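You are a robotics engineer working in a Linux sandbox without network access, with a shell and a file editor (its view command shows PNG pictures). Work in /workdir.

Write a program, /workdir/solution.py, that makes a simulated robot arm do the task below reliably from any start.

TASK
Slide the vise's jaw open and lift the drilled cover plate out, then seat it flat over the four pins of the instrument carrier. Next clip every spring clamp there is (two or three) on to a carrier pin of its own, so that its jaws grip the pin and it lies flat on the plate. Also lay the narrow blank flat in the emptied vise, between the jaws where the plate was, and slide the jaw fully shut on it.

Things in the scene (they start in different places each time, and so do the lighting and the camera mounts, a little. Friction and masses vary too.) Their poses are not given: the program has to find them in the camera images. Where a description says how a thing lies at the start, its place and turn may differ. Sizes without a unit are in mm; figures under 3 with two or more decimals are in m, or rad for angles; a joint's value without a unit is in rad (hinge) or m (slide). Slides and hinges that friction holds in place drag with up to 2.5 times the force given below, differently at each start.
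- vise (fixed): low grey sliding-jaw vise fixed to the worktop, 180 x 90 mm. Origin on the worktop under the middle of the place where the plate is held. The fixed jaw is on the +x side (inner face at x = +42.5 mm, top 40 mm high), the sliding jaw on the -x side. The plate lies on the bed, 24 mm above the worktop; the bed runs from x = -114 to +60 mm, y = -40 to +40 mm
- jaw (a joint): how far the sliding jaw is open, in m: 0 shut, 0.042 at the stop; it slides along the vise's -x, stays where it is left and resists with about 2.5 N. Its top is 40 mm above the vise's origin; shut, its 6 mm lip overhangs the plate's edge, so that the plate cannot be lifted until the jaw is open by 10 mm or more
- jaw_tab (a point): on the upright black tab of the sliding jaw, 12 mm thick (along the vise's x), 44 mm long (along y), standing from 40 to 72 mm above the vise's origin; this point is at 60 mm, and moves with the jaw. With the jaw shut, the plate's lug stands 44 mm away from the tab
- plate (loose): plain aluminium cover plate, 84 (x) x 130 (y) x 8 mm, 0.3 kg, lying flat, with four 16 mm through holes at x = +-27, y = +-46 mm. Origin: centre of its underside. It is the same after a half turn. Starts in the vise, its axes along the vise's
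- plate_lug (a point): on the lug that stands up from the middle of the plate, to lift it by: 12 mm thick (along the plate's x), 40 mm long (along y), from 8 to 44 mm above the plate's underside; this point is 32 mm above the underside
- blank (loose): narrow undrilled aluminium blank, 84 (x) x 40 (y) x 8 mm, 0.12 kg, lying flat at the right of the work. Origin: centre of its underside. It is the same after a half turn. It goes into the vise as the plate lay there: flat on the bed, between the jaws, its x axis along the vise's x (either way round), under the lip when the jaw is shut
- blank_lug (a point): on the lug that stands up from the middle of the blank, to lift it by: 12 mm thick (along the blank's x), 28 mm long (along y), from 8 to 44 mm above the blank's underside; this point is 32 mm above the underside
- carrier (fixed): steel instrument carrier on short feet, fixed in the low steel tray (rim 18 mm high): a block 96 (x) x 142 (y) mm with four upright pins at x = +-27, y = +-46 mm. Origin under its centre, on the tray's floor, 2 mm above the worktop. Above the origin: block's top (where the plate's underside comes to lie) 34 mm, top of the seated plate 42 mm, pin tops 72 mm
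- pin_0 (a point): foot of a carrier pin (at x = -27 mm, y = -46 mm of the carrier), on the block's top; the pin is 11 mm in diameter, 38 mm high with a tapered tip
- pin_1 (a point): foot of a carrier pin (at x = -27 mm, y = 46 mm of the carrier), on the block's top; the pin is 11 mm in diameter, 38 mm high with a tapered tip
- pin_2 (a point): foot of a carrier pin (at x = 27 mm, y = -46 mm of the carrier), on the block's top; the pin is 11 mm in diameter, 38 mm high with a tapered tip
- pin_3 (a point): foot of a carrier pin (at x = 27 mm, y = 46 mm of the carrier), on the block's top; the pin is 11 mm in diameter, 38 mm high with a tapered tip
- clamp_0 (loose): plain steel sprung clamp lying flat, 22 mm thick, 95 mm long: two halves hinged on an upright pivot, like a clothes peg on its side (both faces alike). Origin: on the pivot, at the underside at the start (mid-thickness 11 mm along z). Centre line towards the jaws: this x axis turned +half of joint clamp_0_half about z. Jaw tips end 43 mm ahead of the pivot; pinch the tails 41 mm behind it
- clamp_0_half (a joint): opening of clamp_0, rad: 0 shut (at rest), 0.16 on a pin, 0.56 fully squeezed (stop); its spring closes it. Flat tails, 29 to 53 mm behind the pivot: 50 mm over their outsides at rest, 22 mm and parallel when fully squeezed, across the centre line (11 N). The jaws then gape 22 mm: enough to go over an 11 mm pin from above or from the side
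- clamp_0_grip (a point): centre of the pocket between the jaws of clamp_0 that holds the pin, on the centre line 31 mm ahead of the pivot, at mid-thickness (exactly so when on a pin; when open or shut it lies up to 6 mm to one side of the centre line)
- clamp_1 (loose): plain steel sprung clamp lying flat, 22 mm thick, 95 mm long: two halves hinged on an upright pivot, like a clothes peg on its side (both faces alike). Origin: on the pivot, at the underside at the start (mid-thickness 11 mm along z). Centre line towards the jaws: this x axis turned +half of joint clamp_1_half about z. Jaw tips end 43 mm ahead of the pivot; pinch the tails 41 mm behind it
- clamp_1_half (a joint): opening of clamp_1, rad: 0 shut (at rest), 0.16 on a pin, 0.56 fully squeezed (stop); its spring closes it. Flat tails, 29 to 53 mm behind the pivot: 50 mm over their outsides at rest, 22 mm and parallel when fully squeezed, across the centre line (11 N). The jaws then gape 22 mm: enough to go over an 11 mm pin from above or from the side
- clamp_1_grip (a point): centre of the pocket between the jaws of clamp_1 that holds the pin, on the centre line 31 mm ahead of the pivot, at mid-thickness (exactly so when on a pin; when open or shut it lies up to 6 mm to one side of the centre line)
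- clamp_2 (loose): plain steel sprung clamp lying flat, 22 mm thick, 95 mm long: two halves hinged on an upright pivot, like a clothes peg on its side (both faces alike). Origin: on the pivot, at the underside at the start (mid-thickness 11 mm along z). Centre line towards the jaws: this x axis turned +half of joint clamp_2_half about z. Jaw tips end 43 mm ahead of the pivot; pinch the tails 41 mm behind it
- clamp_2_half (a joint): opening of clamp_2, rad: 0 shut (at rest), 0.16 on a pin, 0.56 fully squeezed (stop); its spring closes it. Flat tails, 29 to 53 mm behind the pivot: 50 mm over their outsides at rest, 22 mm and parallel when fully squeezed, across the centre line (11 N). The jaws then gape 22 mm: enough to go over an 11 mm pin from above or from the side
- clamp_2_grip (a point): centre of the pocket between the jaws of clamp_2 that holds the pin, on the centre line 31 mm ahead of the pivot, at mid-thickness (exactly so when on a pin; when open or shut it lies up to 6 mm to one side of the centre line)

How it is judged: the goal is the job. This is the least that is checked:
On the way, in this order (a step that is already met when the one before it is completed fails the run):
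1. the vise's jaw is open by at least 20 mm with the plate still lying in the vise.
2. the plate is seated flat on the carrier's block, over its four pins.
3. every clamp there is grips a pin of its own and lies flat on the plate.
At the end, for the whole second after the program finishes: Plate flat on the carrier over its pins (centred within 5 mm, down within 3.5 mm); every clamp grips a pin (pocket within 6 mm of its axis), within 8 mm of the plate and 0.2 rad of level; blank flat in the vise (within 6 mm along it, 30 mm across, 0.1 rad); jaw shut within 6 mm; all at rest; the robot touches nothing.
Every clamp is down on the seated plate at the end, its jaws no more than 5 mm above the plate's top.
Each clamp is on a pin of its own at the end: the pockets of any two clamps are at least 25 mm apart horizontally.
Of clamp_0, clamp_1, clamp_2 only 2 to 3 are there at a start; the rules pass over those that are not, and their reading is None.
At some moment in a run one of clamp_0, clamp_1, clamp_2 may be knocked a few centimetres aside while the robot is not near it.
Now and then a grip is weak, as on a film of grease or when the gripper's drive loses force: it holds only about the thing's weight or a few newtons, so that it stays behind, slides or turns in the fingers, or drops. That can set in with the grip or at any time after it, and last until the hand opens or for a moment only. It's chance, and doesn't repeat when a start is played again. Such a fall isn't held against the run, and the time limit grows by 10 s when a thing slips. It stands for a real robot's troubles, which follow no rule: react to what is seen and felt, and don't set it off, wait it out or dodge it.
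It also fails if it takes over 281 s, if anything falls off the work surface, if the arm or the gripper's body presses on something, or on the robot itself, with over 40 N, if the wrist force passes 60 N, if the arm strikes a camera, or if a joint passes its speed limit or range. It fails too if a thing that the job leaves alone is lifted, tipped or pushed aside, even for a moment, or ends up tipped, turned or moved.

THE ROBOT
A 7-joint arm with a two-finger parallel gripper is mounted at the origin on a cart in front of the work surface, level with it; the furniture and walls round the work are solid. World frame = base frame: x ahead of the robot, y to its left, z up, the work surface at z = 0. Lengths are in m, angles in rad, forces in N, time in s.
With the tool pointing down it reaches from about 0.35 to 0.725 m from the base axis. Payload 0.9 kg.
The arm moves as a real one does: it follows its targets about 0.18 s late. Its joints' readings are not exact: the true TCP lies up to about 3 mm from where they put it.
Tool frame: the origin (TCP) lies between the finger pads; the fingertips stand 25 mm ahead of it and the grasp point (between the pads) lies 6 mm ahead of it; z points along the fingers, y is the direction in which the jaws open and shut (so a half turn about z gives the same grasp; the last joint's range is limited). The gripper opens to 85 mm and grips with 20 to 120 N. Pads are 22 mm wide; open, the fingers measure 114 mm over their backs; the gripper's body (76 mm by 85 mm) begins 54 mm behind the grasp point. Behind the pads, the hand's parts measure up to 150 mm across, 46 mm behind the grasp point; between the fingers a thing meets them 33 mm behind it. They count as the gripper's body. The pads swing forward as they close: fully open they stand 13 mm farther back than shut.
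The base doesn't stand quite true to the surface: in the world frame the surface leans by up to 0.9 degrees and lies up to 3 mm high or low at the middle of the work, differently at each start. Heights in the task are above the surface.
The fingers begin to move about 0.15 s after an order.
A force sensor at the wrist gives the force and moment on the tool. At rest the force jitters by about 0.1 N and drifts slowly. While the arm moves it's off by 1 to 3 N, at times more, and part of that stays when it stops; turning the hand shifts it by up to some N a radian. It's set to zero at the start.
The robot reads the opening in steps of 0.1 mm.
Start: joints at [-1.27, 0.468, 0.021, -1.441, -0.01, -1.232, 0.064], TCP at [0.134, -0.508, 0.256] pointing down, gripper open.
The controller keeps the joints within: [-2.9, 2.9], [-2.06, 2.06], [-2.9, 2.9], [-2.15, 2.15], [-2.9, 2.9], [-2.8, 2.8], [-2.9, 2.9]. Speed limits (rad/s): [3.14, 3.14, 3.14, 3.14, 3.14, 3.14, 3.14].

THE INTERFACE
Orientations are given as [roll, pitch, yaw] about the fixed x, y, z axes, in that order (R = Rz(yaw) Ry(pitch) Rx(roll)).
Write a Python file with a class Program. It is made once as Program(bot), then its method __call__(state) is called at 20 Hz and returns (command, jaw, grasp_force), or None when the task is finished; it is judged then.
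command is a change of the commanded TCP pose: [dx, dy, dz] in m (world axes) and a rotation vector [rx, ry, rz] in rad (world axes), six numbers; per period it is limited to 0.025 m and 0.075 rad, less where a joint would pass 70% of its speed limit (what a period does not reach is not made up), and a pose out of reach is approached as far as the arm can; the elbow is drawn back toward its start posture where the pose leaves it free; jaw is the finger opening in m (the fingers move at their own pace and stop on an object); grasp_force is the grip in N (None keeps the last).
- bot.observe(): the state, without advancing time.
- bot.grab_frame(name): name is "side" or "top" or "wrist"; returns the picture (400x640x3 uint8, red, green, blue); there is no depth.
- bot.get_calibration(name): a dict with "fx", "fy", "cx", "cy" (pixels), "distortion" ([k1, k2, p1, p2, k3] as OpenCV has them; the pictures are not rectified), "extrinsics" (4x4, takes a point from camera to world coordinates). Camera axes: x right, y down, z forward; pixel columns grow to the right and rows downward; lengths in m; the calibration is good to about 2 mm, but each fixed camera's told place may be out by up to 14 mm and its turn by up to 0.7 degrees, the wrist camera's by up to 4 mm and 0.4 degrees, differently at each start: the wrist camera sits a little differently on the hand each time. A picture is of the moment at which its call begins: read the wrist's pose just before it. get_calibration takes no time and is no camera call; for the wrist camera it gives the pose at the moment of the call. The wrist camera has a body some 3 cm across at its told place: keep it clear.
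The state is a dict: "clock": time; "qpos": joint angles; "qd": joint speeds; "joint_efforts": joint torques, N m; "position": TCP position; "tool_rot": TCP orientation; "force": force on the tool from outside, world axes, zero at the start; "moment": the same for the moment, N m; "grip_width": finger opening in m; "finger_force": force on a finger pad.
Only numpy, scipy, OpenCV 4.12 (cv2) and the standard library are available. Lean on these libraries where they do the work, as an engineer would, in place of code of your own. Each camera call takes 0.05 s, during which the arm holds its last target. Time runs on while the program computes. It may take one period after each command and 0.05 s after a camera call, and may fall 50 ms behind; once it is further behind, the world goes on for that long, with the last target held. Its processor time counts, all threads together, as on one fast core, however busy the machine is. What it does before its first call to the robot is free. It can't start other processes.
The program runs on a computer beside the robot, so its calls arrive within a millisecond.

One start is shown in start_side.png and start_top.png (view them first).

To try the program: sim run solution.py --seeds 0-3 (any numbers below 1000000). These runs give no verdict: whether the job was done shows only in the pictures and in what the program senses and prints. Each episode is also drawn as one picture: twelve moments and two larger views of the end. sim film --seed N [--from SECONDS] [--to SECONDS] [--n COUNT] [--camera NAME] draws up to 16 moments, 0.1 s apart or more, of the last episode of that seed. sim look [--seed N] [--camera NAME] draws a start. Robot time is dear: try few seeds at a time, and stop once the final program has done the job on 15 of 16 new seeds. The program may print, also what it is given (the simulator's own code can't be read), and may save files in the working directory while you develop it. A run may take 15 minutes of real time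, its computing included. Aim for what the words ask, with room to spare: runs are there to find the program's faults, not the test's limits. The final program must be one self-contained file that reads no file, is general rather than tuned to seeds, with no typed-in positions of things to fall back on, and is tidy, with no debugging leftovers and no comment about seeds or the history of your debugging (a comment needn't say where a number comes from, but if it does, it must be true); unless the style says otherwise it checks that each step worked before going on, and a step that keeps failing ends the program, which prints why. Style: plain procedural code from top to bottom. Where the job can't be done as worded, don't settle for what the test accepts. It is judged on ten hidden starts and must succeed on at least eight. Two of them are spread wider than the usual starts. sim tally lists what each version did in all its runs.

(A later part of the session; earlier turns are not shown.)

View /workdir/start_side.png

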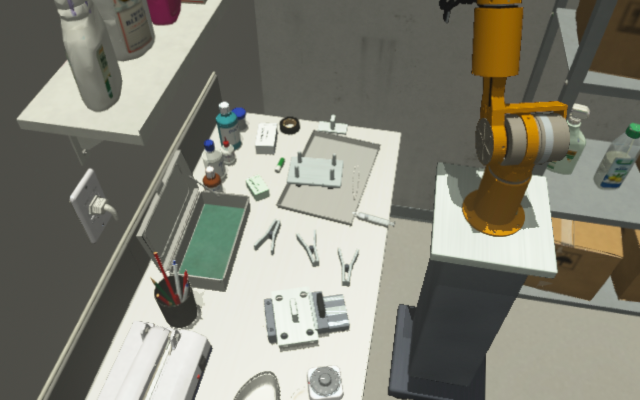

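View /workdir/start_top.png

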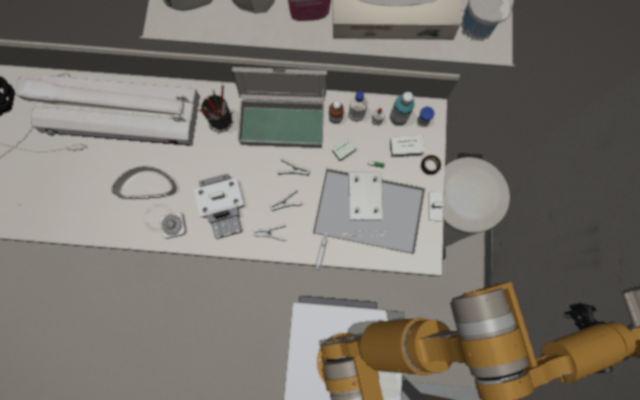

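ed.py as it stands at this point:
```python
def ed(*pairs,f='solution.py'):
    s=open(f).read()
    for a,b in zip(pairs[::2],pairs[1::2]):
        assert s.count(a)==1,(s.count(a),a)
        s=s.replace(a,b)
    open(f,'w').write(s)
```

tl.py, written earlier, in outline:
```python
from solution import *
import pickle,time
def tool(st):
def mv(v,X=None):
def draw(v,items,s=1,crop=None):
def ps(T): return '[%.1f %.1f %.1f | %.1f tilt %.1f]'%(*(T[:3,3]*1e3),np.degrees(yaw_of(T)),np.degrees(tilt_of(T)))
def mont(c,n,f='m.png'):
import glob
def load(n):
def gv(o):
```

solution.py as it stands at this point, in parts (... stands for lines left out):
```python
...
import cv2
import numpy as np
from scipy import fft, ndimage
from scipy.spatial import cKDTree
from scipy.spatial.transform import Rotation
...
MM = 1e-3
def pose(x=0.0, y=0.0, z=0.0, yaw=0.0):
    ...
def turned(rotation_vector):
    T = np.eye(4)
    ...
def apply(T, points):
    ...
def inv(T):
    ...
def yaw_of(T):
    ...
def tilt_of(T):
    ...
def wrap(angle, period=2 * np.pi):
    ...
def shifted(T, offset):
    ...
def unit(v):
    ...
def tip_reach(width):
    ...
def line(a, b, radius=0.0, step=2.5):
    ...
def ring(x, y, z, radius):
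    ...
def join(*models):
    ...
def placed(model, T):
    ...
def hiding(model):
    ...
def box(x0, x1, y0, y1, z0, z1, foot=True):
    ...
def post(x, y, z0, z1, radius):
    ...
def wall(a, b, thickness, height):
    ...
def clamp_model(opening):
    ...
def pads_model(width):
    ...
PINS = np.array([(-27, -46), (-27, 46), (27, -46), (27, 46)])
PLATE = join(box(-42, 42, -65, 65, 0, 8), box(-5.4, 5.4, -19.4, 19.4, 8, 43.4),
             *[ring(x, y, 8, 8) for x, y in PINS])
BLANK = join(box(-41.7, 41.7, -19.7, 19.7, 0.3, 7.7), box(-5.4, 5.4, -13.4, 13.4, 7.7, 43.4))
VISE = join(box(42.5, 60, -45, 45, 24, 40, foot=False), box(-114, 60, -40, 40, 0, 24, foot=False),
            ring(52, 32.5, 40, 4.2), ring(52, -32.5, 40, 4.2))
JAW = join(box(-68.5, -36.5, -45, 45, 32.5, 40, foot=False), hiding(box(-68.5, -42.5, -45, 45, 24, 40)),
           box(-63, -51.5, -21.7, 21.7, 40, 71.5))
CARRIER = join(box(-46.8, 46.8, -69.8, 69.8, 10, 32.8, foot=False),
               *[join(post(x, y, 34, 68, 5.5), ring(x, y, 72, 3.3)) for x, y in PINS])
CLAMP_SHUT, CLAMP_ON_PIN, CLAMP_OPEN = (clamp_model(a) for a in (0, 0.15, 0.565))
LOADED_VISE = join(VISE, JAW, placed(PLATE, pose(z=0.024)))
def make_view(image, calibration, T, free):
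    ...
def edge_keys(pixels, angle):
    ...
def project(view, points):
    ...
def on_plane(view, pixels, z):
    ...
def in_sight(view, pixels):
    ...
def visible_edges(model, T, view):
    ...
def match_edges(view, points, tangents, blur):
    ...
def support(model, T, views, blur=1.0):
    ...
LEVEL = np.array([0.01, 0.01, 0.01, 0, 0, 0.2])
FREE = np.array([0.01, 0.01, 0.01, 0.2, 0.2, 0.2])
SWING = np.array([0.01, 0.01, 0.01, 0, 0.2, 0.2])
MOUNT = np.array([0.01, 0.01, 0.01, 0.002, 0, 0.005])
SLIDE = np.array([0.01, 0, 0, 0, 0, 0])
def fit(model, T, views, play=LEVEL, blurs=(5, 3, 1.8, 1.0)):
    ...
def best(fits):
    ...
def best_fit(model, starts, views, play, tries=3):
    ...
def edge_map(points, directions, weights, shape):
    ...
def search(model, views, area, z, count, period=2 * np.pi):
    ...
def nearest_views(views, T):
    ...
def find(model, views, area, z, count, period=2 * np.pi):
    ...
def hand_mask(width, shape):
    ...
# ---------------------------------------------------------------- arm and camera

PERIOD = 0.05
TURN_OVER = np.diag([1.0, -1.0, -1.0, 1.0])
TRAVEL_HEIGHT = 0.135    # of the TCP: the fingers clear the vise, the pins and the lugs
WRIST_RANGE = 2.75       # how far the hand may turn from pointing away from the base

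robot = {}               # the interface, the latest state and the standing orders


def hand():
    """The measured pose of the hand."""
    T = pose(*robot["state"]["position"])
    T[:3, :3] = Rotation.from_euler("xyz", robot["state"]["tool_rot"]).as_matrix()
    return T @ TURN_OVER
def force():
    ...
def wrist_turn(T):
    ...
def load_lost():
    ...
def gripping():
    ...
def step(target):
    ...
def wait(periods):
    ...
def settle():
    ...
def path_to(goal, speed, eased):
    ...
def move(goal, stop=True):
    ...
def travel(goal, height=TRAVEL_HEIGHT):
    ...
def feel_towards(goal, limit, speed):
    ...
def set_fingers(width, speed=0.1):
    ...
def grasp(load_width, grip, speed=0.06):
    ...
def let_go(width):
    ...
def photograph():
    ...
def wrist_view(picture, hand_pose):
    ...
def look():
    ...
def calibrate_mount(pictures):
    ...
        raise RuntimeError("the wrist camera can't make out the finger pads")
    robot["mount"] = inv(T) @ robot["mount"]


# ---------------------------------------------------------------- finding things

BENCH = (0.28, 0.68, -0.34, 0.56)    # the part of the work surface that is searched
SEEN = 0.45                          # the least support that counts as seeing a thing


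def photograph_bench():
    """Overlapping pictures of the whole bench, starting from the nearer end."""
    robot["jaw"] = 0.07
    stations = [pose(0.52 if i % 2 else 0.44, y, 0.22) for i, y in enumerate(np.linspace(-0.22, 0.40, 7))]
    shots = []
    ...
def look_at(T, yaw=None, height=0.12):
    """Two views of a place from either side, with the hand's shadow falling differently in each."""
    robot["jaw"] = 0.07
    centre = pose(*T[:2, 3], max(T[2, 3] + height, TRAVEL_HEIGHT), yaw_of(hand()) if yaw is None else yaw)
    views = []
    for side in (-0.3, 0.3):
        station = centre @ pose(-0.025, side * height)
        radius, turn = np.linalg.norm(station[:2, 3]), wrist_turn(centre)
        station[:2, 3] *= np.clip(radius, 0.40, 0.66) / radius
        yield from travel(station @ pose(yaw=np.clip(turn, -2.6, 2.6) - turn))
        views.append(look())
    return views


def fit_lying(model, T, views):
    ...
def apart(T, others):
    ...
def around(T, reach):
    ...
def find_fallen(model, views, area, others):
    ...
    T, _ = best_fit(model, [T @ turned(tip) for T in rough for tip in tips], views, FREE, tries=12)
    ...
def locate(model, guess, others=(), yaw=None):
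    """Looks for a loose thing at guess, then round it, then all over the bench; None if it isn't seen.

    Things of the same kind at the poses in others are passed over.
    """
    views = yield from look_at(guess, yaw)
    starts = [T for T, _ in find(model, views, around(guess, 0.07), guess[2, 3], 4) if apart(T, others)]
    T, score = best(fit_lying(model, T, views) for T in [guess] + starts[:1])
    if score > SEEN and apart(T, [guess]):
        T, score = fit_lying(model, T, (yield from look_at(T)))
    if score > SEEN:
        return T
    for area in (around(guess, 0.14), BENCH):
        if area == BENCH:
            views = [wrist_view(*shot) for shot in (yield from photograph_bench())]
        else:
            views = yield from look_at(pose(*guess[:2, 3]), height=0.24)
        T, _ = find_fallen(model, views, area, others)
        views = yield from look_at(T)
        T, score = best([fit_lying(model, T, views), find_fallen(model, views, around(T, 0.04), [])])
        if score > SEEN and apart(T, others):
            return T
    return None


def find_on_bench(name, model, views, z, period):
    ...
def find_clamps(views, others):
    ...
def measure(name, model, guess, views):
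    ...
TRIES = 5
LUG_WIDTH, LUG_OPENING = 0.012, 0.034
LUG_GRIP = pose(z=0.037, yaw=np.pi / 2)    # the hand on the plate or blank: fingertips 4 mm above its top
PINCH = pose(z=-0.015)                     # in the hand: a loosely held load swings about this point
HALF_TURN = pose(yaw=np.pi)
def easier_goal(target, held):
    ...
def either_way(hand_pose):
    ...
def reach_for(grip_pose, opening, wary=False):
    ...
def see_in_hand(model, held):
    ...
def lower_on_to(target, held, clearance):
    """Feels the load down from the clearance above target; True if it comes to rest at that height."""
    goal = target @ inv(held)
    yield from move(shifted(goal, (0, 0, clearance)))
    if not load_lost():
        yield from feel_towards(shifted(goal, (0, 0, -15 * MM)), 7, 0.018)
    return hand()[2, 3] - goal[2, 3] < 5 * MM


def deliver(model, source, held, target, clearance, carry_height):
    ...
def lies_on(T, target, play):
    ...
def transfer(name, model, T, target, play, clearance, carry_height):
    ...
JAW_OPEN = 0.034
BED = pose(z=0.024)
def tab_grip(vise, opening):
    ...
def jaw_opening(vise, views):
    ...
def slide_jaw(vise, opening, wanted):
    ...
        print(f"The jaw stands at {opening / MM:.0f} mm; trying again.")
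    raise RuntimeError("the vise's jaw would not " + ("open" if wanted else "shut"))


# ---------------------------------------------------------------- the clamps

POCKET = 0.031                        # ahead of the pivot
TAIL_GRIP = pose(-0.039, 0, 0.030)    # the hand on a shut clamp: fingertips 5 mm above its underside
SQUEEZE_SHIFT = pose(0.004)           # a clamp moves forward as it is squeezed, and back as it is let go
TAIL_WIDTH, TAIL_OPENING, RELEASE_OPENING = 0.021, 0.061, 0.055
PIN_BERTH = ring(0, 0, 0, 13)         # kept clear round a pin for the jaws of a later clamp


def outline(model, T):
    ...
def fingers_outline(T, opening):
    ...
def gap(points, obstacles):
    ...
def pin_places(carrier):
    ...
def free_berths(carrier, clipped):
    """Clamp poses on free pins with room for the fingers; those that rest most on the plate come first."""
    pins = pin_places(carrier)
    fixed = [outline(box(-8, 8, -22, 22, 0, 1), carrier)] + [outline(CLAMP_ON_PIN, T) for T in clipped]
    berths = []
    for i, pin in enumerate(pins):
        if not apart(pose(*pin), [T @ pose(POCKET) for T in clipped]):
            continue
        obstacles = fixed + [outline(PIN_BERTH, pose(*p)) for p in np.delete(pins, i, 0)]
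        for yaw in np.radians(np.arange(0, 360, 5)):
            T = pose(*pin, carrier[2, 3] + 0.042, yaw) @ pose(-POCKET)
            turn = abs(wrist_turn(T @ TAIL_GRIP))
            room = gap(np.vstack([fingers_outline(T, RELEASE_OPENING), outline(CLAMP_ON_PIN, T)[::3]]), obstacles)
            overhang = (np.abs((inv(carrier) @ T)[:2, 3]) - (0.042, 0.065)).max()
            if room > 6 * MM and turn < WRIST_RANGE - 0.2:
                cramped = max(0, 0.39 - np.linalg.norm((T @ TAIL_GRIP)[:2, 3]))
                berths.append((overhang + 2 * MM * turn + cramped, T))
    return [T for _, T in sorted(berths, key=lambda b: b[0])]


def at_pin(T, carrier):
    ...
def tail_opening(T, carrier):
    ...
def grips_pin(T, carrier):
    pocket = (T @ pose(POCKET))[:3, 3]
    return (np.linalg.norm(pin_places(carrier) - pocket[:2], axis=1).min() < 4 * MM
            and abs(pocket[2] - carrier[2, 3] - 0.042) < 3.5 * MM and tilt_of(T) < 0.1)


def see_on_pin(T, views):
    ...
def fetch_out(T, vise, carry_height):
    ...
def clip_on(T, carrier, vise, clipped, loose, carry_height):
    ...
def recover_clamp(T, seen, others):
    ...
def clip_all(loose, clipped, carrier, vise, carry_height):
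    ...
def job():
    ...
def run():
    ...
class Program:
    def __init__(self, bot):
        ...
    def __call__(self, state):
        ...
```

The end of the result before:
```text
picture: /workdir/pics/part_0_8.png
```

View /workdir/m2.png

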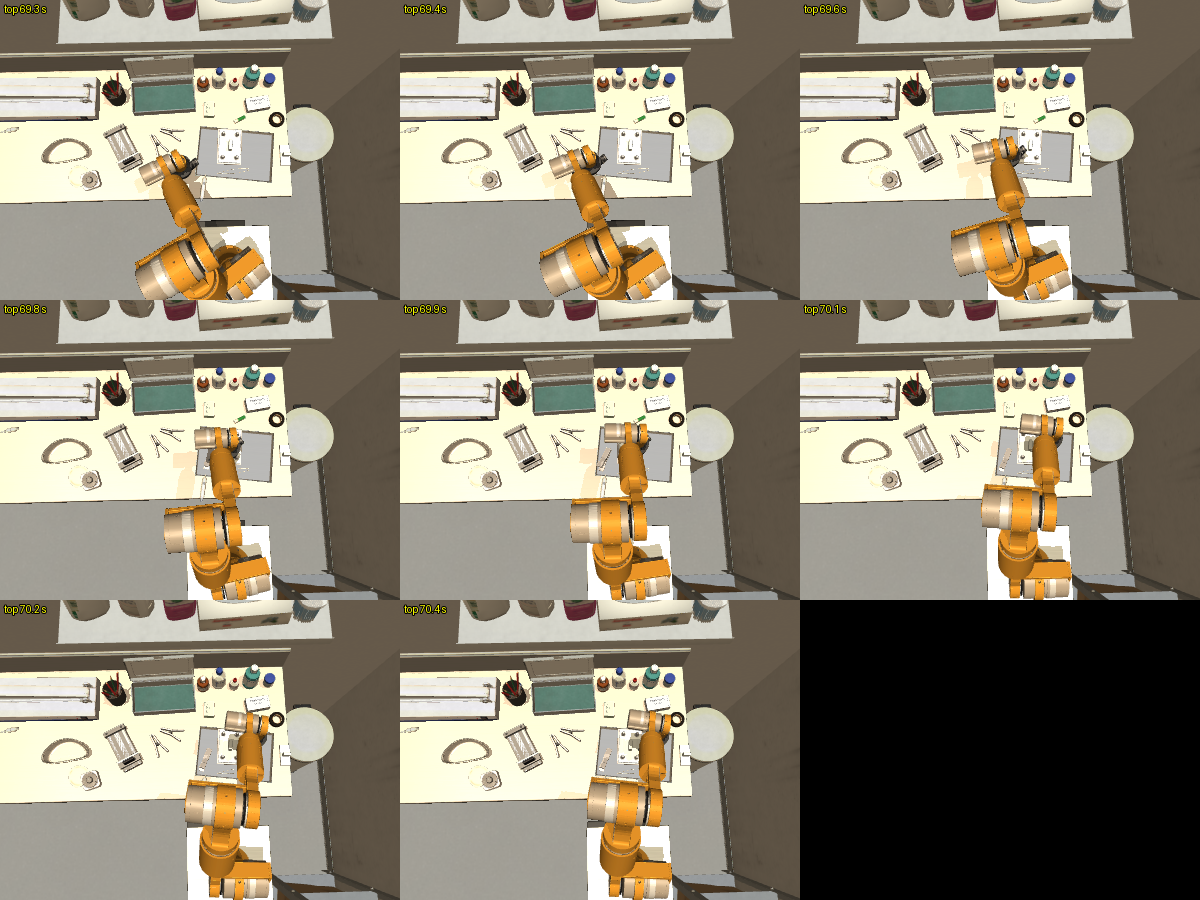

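```bash
cd /workdir; python3 - <<'E'
from ed import ed
ed('''        yield from travel(station @ pose(yaw=np.clip(turn, -2.6, 2.6) - turn))''','''        station[0, 3] = min(station[0, 3], SHELF_LIMIT)
        yield from travel(station @ pose(yaw=np.clip(turn, -2.6, 2.6) - turn))''',
'''SEEN = 0.45                          # the least support that counts as seeing a thing
''','''SEEN = 0.45                          # the least support that counts as seeing a thing where it's expected
FOUND = 0.53                         # and anywhere else
''',
'''
robot = {} ''','''SHELF_LIMIT = 0.56       # any farther ahead, the wrist of a raised hand comes close to the wall shelf

robot = {} ''',
'''    if score > SEEN:
        return T
    for area''','''    if score > (FOUND if apart(T, [guess]) else SEEN) and apart(T, others):
        return T
    for area''',
'        if score > SEEN and apart(T, others):\n            return T','        if score > FOUND and apart(T, others):\n            return T',
'TAIL_GRIP = pose(-0.039,','TAIL_GRIP = pose(-0.035,',
'goal[2, 3] < 5 * MM','goal[2, 3] < 10 * MM','True if it comes to rest at that height','False if it lands on something well short of it',
'abs(pocket[2] - carrier[2, 3] - 0.042) < 3.5 * MM','-7 * MM < pocket[2] - carrier[2, 3] - 0.042 < 3.5 * MM',
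'''            turn = abs(wrist_turn(T @ TAIL_GRIP))
''','''            turn, place = abs(wrist_turn(T @ TAIL_GRIP)), (T @ TAIL_GRIP)[:2, 3]
''',
'''            overhang = (np.abs((inv(carrier) @ T)[:2, 3]) - (0.042, 0.065)).max()
''','',
'''                cramped = max(0, 0.39 - np.linalg.norm((T @ TAIL_GRIP)[:2, 3]))
                berths.append((overhang + 2 * MM * turn + cramped, T))''','''                overhang = (np.abs(outline(CLAMP_ON_PIN, inv(carrier) @ T)) > (0.042, 0.065)).any(1).mean()
                cramped = max(0, 0.385 - np.linalg.norm(place), place[0] - SHELF_LIMIT)
                berths.append((overhang + 0.02 * turn + 3 * cramped, T))''')
from tl import *
for yaw in (1.2,1.45,1.57,1.7,1.95):
 for x in (.44,.47,.5):
  c=pose(x,0,0,yaw);cl=[];o=[]
  for i in range(3):
    b=free_berths(c,cl);cl.append(b[0]);e=inv(c)@b[0];o.append((len(b),*(e[:2,3]*1e3).round(),np.degrees(yaw_of(e)).round(),((b[0]@TAIL_GRIP)[0,3]*1e3).round()))
  print(*np.array(o).astype(int))
V,S=load(39478);A=[];b=[]
for r in S[::20]:
    q=r[13:];R=lambda s,a:Rotation.from_euler(s,a).as_matrix()
    R1=R('ZY',q[:2]);R2=R1@R('ZY',[q[2],-q[3]]);R3=R2@R('ZY',[q[4],-q[5]]);A.append(np.c_[[0,0,1],R1[:,2],R2[:,2],R3[:,2]]);b.append(r[1:4])
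x=np.linalg.lstsq(np.vstack(A),np.concatenate(b),rcond=None);print(x[:2])
E
sed -n '/^# -* finding things/,$p' solution.py
```

```text
[111 -49 -25 -44 413] [  78   48  -24 -134  465] [  51   50   66 -139  384]
[ 111   -8   70 -129  384] [ 59 -49 -25 -44 443] [  36   48  -24 -134  495]
[111   9  71 -54 403] [ 64 -49 -25 -44 473] [  31   48  -24 -134  525]
[111 -48 -23 -48 428] [  79   48  -23 -133  446] [  50   56   58 -158  381]
[111 -48 -23 -48 458] [  79   48  -23 -133  476] [  50   -8   70 -128  374]
[112   8  71 -53 400] [ 62 -48 -23 -48 488] [  30   48  -23 -133  506]
[ 108   49  -24 -135  439] [ 79 -49 -24 -45 439] [  50   56   57 -160  371]
[ 110   49  -24 -135  469] [ 80 -49 -24 -45 469] [ 50   9  71 -55 370]
[110   9  71 -55 400] [  59   49  -24 -135  499] [ 39 -49 -24 -45 499]
[ 111   48  -23 -132  428] [ 79 -48 -23 -47 447] [ 50 -56  58 -22 381]
[ 111   48  -23 -132  458] [ 79 -48 -23 -47 477] [ 50   8  71 -52 374]
[ 112   -8   71 -127  401] [  62   48  -23 -132  488] [ 30 -48 -23 -47 507]
[ 112   48  -23 -132  411] [ 77 -48 -23 -47 465] [ 50 -50  67 -42 385]
[ 112   48  -23 -132  441] [ 77   8  70 -52 384] [ 36 -48 -23 -47 495]
[ 112   -8   71 -127  404] [  65   48  -23 -132  471] [ 30 -48 -23 -47 525]
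(array([-2908.57,   415.85,   361.74, -2919.74]), array([198900.74]))
# ---------------------------------------------------------------- finding things

BENCH = (0.28, 0.68, -0.34, 0.56)    # the part of the work surface that is searched
SEEN = 0.45                          # the least support that counts as seeing a thing where it's expected
FOUND = 0.53                         # and anywhere else


def photograph_bench():
    """Overlapping pictures of the whole bench, starting from the nearer end."""
    robot["jaw"] = 0.07
    stations = [pose(0.52 if i % 2 else 0.44, y, 0.22) for i, y in enumerate(np.linspace(-0.22, 0.40, 7))]
    shots = []
    for station in stations if hand()[1, 3] < 0.1 else stations[::-1]:
        yield from travel(station)
        shots.append(photograph())
    return shots


def look_at(T, yaw=None, height=0.12):
    """Two views of a place from either side, with the hand's shadow falling differently in each."""
    robot["jaw"] = 0.07
    centre = pose(*T[:2, 3], max(T[2, 3] + height, TRAVEL_HEIGHT), yaw_of(hand()) if yaw is None else yaw)
    views = []
    for side in (-0.3, 0.3):
        station = centre @ pose(-0.025, side * height)
        radius, turn = np.linalg.norm(station[:2, 3]), wrist_turn(centre)
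        station[:2, 3] *= np.clip(radius, 0.40, 0.66) / radius
        station[0, 3] = min(station[0, 3], SHELF_LIMIT)
        yield from travel(station @ pose(yaw=np.clip(turn, -2.6, 2.6) - turn))
        views.append(look())
    return views


def fit_lying(model, T, views):
    """Fits a loose thing as lying level, or as tipped if that fits clearly better."""
    tipped = fit(model, T, views, FREE)
    level = best(fit(model, pose(*start[:3, 3], yaw_of(start)), views) for start in (T, tipped[0]))
    return tipped if tilt_of(tipped[0]) > 0.05 and tipped[1] > level[1] + 0.04 else level


def apart(T, others):
    return all(np.linalg.norm(T[:2, 3] - other[:2, 3]) > 0.02 for other in others)


def around(T, reach):
    return T[0, 3] - reach, T[0, 3] + reach, T[1, 3] - reach, T[1, 3] + reach


def find_fallen(model, views, area, others):
    """The best (pose, support) for a thing that may lie tipped, or on top of something."""
    rough = [T for z in (0, 0.015, 0.03, 0.045, 0.07) for T in search(model, views, area, z, 4 + len(others))
             if apart(T, others)]
    tips = [(0, 0, 0)] + [(a * np.cos(b), a * np.sin(b), 0) for a in (0.2, 0.45) for b in np.arange(8) * np.pi / 4]
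    T, _ = best_fit(model, [T @ turned(tip) for T in rough for tip in tips], views, FREE, tries=12)
    return fit_lying(model, T, views)


def locate(model, guess, others=(), yaw=None):
    """Looks for a loose thing at guess, then round it, then all over the bench; None if it isn't seen.

    Things of the same kind at the poses in others are passed over.
    """
    views = yield from look_at(guess, yaw)
    starts = [T for T, _ in find(model, views, around(guess, 0.07), guess[2, 3], 4) if apart(T, others)]
    T, score = best(fit_lying(model, T, views) for T in [guess] + starts[:1])
    if score > SEEN and apart(T, [guess]):
        T, score = fit_lying(model, T, (yield from look_at(T)))
    if score > (FOUND if apart(T, [guess]) else SEEN) and apart(T, others):
        return T
    for area in (around(guess, 0.14), BENCH):
        if area == BENCH:
            views = [wrist_view(*shot) for shot in (yield from photograph_bench())]
        else:
            views = yield from look_at(pose(*guess[:2, 3]), height=0.24)
        T, _ = find_fallen(model, views, area, others)
        views = yield from look_at(T)
        T, score = best([fit_lying(model, T, views), find_fallen(model, views, around(T, 0.04), [])])
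        if score > FOUND and apart(T, others):
            return T
    return None


def find_on_bench(name, model, views, z, period):
    T, score = find(model, views, BENCH, z, 8, period)[0]
    if score < 0.3:
        raise RuntimeError(f"can't find the {name}")
    return T


def find_clamps(views, others):
    """The shut clamps on the bench, other than those at the given poses."""
    clamps = []
    for T, score in find(CLAMP_SHUT, views, BENCH, 0, 14):
        if score > SEEN and abs(T[2, 3]) < 15 * MM and apart(T, clamps + others):
            clamps.append(T)
    return clamps[:3 - len(others)]


def measure(name, model, guess, views):
    """The exact pose of a fixed thing from close views."""
    grid = (-5 * MM, 0, 5 * MM)
    T, score = best_fit(model, [guess @ pose(x, y) for x in grid for y in grid], views, LEVEL)
    if score < 0.35:
        raise RuntimeError(f"can't make out the {name} from close by")
    return T


# ---------------------------------------------------------------- picking and placing

TRIES = 5
LUG_WIDTH, LUG_OPENING = 0.012, 0.034
LUG_GRIP = pose(z=0.037, yaw=np.pi / 2)    # the hand on the plate or blank: fingertips 4 mm above its top
PINCH = pose(z=-0.015)                     # in the hand: a loosely held load swings about this point
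HALF_TURN = pose(yaw=np.pi)


def easier_goal(target, held):
    """Of target and its half turn, the one that asks less of the wrist."""
    return min((target, target @ HALF_TURN), key=lambda T: abs(wrist_turn(T @ inv(held))))


def either_way(hand_pose):
    return easier_goal(hand_pose, pose())


def reach_for(grip_pose, opening, wary=False):
    """Brings the open fingers down to grip_pose; False if something stops them well short of it.

    If wary, they feel their way from above the pins, as a fallen thing may lie next to anything.
    """
    robot["jaw"] = opening
    yield from travel(grip_pose @ pose(z=max(0.04, 0.115 - grip_pose[2, 3]) if wary else 0.04))
    yield from feel_towards(grip_pose, 7, 0.022 if wary else 0.03)
    return np.linalg.norm(hand()[:3, 3] - grip_pose[:3, 3]) < 5 * MM


def see_in_hand(model, held):
    """The load's pose in the hand, which was held but may have slid or swung; None if it's gone."""
    if not gripping():
        return None
    if held[0, 3] < -0.02:    # it sticks out behind the fingers, where the camera can't see it
        return held
    views, load, here = [look()], placed(model, held), hand()
    slid = [here @ pose(x * MM, 0, z * MM, yaw)
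            for x in range(-6, 7, 2) for z in (0, -7, -14, -21) for yaw in (-0.02, 0, 0.02)]
    swung = [here @ pose(x * MM, 0, z * MM) @ PINCH @ turned((0, angle, 0)) @ inv(PINCH)
             for x in (-4, 0, 4) for z in (0, -7, -14) for angle in np.linspace(-0.6, 0.6, 13)]
    T, score = best([fit(load, here, views), best_fit(load, slid, views, LEVEL, tries=5)])
    tipped, tipped_score = best([fit(load, T, views, SWING), best_fit(load, swung, views, SWING, tries=5)])
    if tipped_score > score + 0.08:
        T, score = tipped, tipped_score
    return inv(here) @ T @ held if score > SEEN else None


def lower_on_to(target, held, clearance):
    """Feels the load down from the clearance above target; False if it lands on something well short of it."""
    goal = target @ inv(held)
    yield from move(shifted(goal, (0, 0, clearance)))
    if not load_lost():
        yield from feel_towards(shifted(goal, (0, 0, -15 * MM)), 7, 0.018)
    return hand()[2, 3] - goal[2, 3] < 10 * MM


def deliver(model, source, held, target, clearance, carry_height):
    """Carries the gripped load from source and sets it down on target, or else back on source.

    Returns where the load should be now.
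    """
    height = max(carry_height, source[2, 3] + 0.04) - held[2, 3]
    yield from move(robot["target"] @ pose(z=0.04))
    seen = see_in_hand(model, held)
    if seen is None and load_lost():
        return source
    if seen is not None:
        height += held[2, 3] - seen[2, 3] + 0.05 * tilt_of(seen)
        above = target @ inv(seen)
        above[2, 3] = height
        yield from travel(above, height)
        for x, y in ((0, 0), (0, 0), (3, 0), (-3, 0), (0, 3), (0, -3)):
            seen = see_in_hand(model, held)
            if seen is None:
                break
            if (yield from lower_on_to(target @ pose(x * MM, y * MM), seen, clearance)):
                return target
            yield from move(shifted(target @ inv(seen), (0, 0, clearance)))
        yield from travel(shifted(source @ inv(held), (0, 0, 0.06)), height + 0.04)
    if load_lost():
        below = hand() @ held
        return pose(*below[:2, 3], 0, yaw_of(below)) if apart(below, [target]) else target
    yield from feel_towards(source @ inv(held), 10, 0.025)
    return source


def lies_on(T, target, play):
    """Whether a thing that's the same after a half turn lies flat on target, within the play along x and y."""
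    error = inv(target) @ T
    return (all(np.abs(error[:2, 3]) < play) and -7 * MM < error[2, 3] < 4 * MM and tilt_of(error) < 0.05
            and abs(wrap(yaw_of(error), np.pi)) < 0.07)


def transfer(name, model, T, target, play, clearance, carry_height):
    """Moves the plate or the blank, by its lug, until it's seen to lie on target. Returns its pose."""
    for attempt in range(TRIES):
        grip_pose = either_way(T @ LUG_GRIP)
        if (yield from reach_for(grip_pose, LUG_OPENING, attempt > 0)) and (yield from grasp(LUG_WIDTH, 60)):
            held = inv(grip_pose) @ T
            T = yield from deliver(model, T, held, easier_goal(target, held), clearance, carry_height)
        yield from let_go(LUG_OPENING)
        T = yield from locate(model, T)
        if T is None:
            raise RuntimeError(f"lost sight of the {name}")
        if lies_on(T, target, play):
            return T
        print(f"The {name} is not in its place; trying again.")
    raise RuntimeError(f"the {name} would not go into its place")


# ---------------------------------------------------------------- the vise

JAW_OPEN = 0.034
BED = pose(z=0.024)


def tab_grip(vise, opening):
    """The hand on the jaw's tab: fingertips 6 mm above the jaw."""
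    return either_way(vise @ pose(-0.0575 - opening, 0, 0.071, np.pi / 2))


def jaw_opening(vise, views):
    T, score = best_fit(JAW, [vise @ pose(-x * MM) for x in range(0, 43, 2)], views, SLIDE)
    if score < 0.25:
        raise RuntimeError("can't make out the vise's jaw")
    return -(inv(vise) @ T)[0, 3]


def slide_jaw(vise, opening, wanted):
    """Slides the jaw by its tab until it's seen at the wanted opening. Returns the views that show it."""
    overtravel, tolerance = (-2 * MM, 7 * MM) if wanted else (14 * MM, 3 * MM)    # the arm yields as it pushes
    for _ in range(TRIES):
        if (yield from reach_for(tab_grip(vise, opening), LUG_OPENING)) and (yield from grasp(LUG_WIDTH, 40)):
            stroke = vise[:3, 0] * (opening - wanted + overtravel)
            yield from feel_towards(shifted(robot["target"], stroke), 16, 0.02)
        yield from let_go(LUG_OPENING)
        views = yield from look_at(vise @ pose(-0.03, 0, 0.024))
        opening = jaw_opening(vise, views)
        if abs(opening - wanted) < tolerance:
            return views
        print(f"The jaw stands at {opening / MM:.0f} mm; trying again.")
    raise RuntimeError("the vise's jaw would not " + ("open" if wanted else "shut"))


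# ---------------------------------------------------------------- the clamps

POCKET = 0.031                        # ahead of the pivot
TAIL_GRIP = pose(-0.035, 0, 0.030)    # the hand on a shut clamp: fingertips 5 mm above its underside
SQUEEZE_SHIFT = pose(0.004)           # a clamp moves forward as it is squeezed, and back as it is let go
TAIL_WIDTH, TAIL_OPENING, RELEASE_OPENING = 0.021, 0.061, 0.055
PIN_BERTH = ring(0, 0, 0, 13)         # kept clear round a pin for the jaws of a later clamp


def outline(model, T):
    return apply(T, model[0][:, :3])[:, :2]


def fingers_outline(T, opening):
    """Points that cover what the fingers sweep as they work the tails of a clamp at T."""
    across = np.linspace(TAIL_WIDTH / 2, opening / 2 + 0.0145, 8)
    points = [(x, s * y, 0) for x in np.linspace(-0.016, 0.013, 7) for y in across for s in (1, -1)]
    return apply(T @ TAIL_GRIP, points)[:, :2]


def gap(points, obstacles):
    return cKDTree(np.vstack(obstacles)).query(points)[0].min()


def pin_places(carrier):
    return apply(carrier, np.c_[PINS * MM, np.zeros(4)])[:, :2]


def free_berths(carrier, clipped):
    """Clamp poses on free pins with room for the fingers; those that rest most on the plate come first."""
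    pins = pin_places(carrier)
    fixed = [outline(box(-8, 8, -22, 22, 0, 1), carrier)] + [outline(CLAMP_ON_PIN, T) for T in clipped]
    berths = []
    for i, pin in enumerate(pins):
        if not apart(pose(*pin), [T @ pose(POCKET) for T in clipped]):
            continue
        obstacles = fixed + [outline(PIN_BERTH, pose(*p)) for p in np.delete(pins, i, 0)]
        for yaw in np.radians(np.arange(0, 360, 5)):
            T = pose(*pin, carrier[2, 3] + 0.042, yaw) @ pose(-POCKET)
            turn, place = abs(wrist_turn(T @ TAIL_GRIP)), (T @ TAIL_GRIP)[:2, 3]
            room = gap(np.vstack([fingers_outline(T, RELEASE_OPENING), outline(CLAMP_ON_PIN, T)[::3]]), obstacles)
            if room > 6 * MM and turn < WRIST_RANGE - 0.2:
                overhang = (np.abs(outline(CLAMP_ON_PIN, inv(carrier) @ T)) > (0.042, 0.065)).any(1).mean()
                cramped = max(0, 0.385 - np.linalg.norm(place), place[0] - SHELF_LIMIT)
                berths.append((overhang + 0.02 * turn + 3 * cramped, T))
    return [T for _, T in sorted(berths, key=lambda b: b[0])]


def at_pin(T, carrier):
    return not apart(T @ pose(POCKET), [pose(*p) for p in pin_places(carrier)])


def tail_opening(T, carrier):
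    return RELEASE_OPENING if at_pin(T, carrier) else TAIL_OPENING


def grips_pin(T, carrier):
    pocket = (T @ pose(POCKET))[:3, 3]
    return (np.linalg.norm(pin_places(carrier) - pocket[:2], axis=1).min() < 4 * MM
            and -7 * MM < pocket[2] - carrier[2, 3] - 0.042 < 3.5 * MM and tilt_of(T) < 0.1)


def see_on_pin(T, views):
    """The pose of a clamp that was left on a pin at about T; None if it isn't there."""
    starts = [T @ pose(POCKET, 0, z * MM, yaw) @ pose(x * MM - POCKET)
              for x in (-4, 0, 4, 8, 14) for z in (0, 5, 12) for yaw in (-0.1, -0.04, 0, 0.04, 0.1)]
    rough, _ = best_fit(CLAMP_ON_PIN, starts, views, FREE)
    seen, score = best(fit_lying(CLAMP_ON_PIN, start, views) for start in (T, rough))
    return seen if score > SEEN else None


def fetch_out(T, vise, carry_height):
    """Lifts a clamp with no room at its tails by its jaws, on to the open vise's bed. Returns where it should be."""
    for x in (0.025, 0.038, 0.008):
        grip_pose = either_way(T @ pose(x, 0, TAIL_GRIP[2, 3]))
        if (yield from reach_for(grip_pose, LUG_OPENING, wary=True)) and (yield from grasp(TAIL_WIDTH, 50)):
            held, rest = inv(grip_pose) @ T, vise @ BED @ pose(-0.014, yaw=np.pi / 2)
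            return (yield from deliver(CLAMP_SHUT, T, held, easier_goal(rest, held), 0.05, carry_height))
        yield from let_go(LUG_OPENING)
    return T


def clip_on(T, carrier, vise, clipped, loose, carry_height):
    """Takes the clamp at T to a free pin, until it's seen to grip it. Returns its pose."""
    for attempt in range(TRIES):
        grip = TAIL_GRIP if abs(wrist_turn(T @ TAIL_GRIP)) < WRIST_RANGE else TAIL_GRIP @ HALF_TURN
        berths = [b for b in free_berths(carrier, clipped) if abs(wrist_turn(b @ grip)) < WRIST_RANGE]
        if not berths:
            raise RuntimeError("no free pin has room for a clamp")
        reached = yield from reach_for(T @ grip, tail_opening(T, carrier), wary=attempt > 0)
        if reached and (yield from grasp(TAIL_WIDTH, 50)):
            T = yield from deliver(CLAMP_OPEN, T @ SQUEEZE_SHIFT, inv(grip) @ SQUEEZE_SHIFT,
                                   berths[0] @ SQUEEZE_SHIFT, 0.036, carry_height)
            T = T @ inv(SQUEEZE_SHIFT)
        elif not reached or attempt > 1:
            yield from let_go(tail_opening(T, carrier))
            T = yield from fetch_out(T, vise, carry_height)
        yield from let_go(tail_opening(T, carrier))
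        seen = see_on_pin(T, (yield from look_at(T, height=0.1))) if at_pin(T, carrier) else None
        if seen is not None and grips_pin(seen, carrier):
            return seen
        print("The clamp is not on its pin; trying again.")
        T = yield from recover_clamp(T, seen, clipped + loose)
    raise RuntimeError("a clamp would not go on to its pin")


def recover_clamp(T, seen, others):
    """The pose of the clamp that should be at T: as seen on the pin, or else as found by looking round."""
    if seen is None:
        seen = yield from locate(CLAMP_SHUT, T, others)
    if seen is None:
        raise RuntimeError("lost sight of a clamp")
    return seen


def clip_all(loose, clipped, carrier, vise, carry_height):
    """Clips on the loose clamps, the one with most room round its tails first, and adds them to clipped."""
    while loose:
        room = [gap(fingers_outline(T, TAIL_OPENING),
                    [outline(VISE, vise)] + [outline(CLAMP_SHUT, other) for other in loose if other is not T])
                for T in loose]
        guess = loose.pop(int(np.argmax(room)))
        T = yield from locate(CLAMP_SHUT, guess, clipped + loose, yaw_of(guess))
        if T is not None:
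            clipped.append((yield from clip_on(T, carrier, vise, clipped, loose, carry_height)))


# ---------------------------------------------------------------- the job

def job():
    # Find everything, and measure the carrier with the hand turned as it will be with the plate.
    shots = yield from photograph_bench()
    calibrate_mount([picture for picture, _ in shots])
    views = [wrist_view(*shot) for shot in shots]
    vise = find_on_bench("vise", LOADED_VISE, views, 0, 2 * np.pi)
    carrier = find_on_bench("carrier", CARRIER, views, 0.002, np.pi)
    blank = find_on_bench("blank", BLANK, views, 0, np.pi)
    loose = find_clamps(views, [])
    views = yield from look_at(carrier @ pose(z=0.034), yaw_of(either_way(carrier @ LUG_GRIP)))
    carrier = measure("carrier", CARRIER, carrier, views)
    carry_height = max(carrier[2, 3], vise[2, 3]) + 0.102

    # Open the vise.
    views = yield from look_at(vise @ pose(-0.02, 0, 0.024), yaw_of(tab_grip(vise, 0)))
    plate = measure("plate", join(PLATE, hiding(placed(join(VISE, JAW), inv(BED)))), vise @ BED, views)
    vise = measure("vise", join(VISE, JAW, hiding(placed(PLATE, BED))), vise, views)
    vise[2, 3] = plate[2, 3] - BED[2, 3]
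    views = yield from slide_jaw(vise, jaw_opening(vise, views), JAW_OPEN)

    # Seat the plate over the pins.
    plate = measure("plate", PLATE, plate, views)
    plate = yield from transfer("plate", PLATE, plate, carrier @ pose(z=0.034), (4 * MM, 4 * MM), 0.044, carry_height)
    carrier[2, 3] = plate[2, 3] - 0.034

    # Clip on the clamps; with fewer than three, look the bench over for one that was missed.
    clipped = []
    yield from clip_all(loose, clipped, carrier, vise, carry_height)
    if len(clipped) < 3:
        views = [wrist_view(*shot) for shot in (yield from photograph_bench())]
        yield from clip_all(find_clamps(views, clipped), clipped, carrier, vise, carry_height)
    if len(clipped) < 2:
        raise RuntimeError("found fewer than two clamps")

    # Lay the blank a little clear of the fixed jaw, and shut the vise on it.
    blank = yield from locate(BLANK, blank, yaw=yaw_of(either_way(blank @ LUG_GRIP)))
    if blank is None:
        raise RuntimeError("lost sight of the blank")
    blank = yield from transfer("blank", BLANK, blank, vise @ BED @ pose(-4 * MM), (8 * MM, 15 * MM), 0.024, carry_height)
    views = yield from look_at(vise @ pose(-0.03, 0, 0.024))
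    views = yield from slide_jaw(vise, jaw_opening(vise, views), 0)
    if not lies_on(measure("blank", BLANK, blank, views), vise @ BED, (4 * MM, 20 * MM)):
        raise RuntimeError("the blank shifted as the jaw shut")

    # See that the clamps have stayed on, and put back any that hasn't.
    views = yield from look_at(carrier @ pose(z=0.042), yaw=0, height=0.17)
    for _ in range(len(clipped)):
        T = clipped.pop(0)
        seen = see_on_pin(T, views)
        if seen is None or not grips_pin(seen, carrier):
            seen = see_on_pin(T, (yield from look_at(T, yaw_of(T), 0.1)))
        if seen is None or not grips_pin(seen, carrier):
            print("A clamp has come off its pin; putting it back.")
            T = yield from recover_clamp(T, seen, clipped)
            seen = yield from clip_on(T, carrier, vise, clipped, [], carry_height)
        clipped.append(seen)


def run():
    try:
        yield from job()
        print("The job is done.")
    except RuntimeError as reason:
        print(f"Stopped: {reason}.")


class Program:
    def __init__(self, bot):
        robot.update(bot=bot, state=bot.observe(), lens=bot.get_calibration("wrist"), jaw=0.085, grip=40, load=None)
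        robot.update(target=hand(), mount=inv(hand()) @ np.array(robot["lens"]["extrinsics"]))
        self.commands = run()

    def __call__(self, state):
        robot["state"] = state
        return next(self.commands, None)
```

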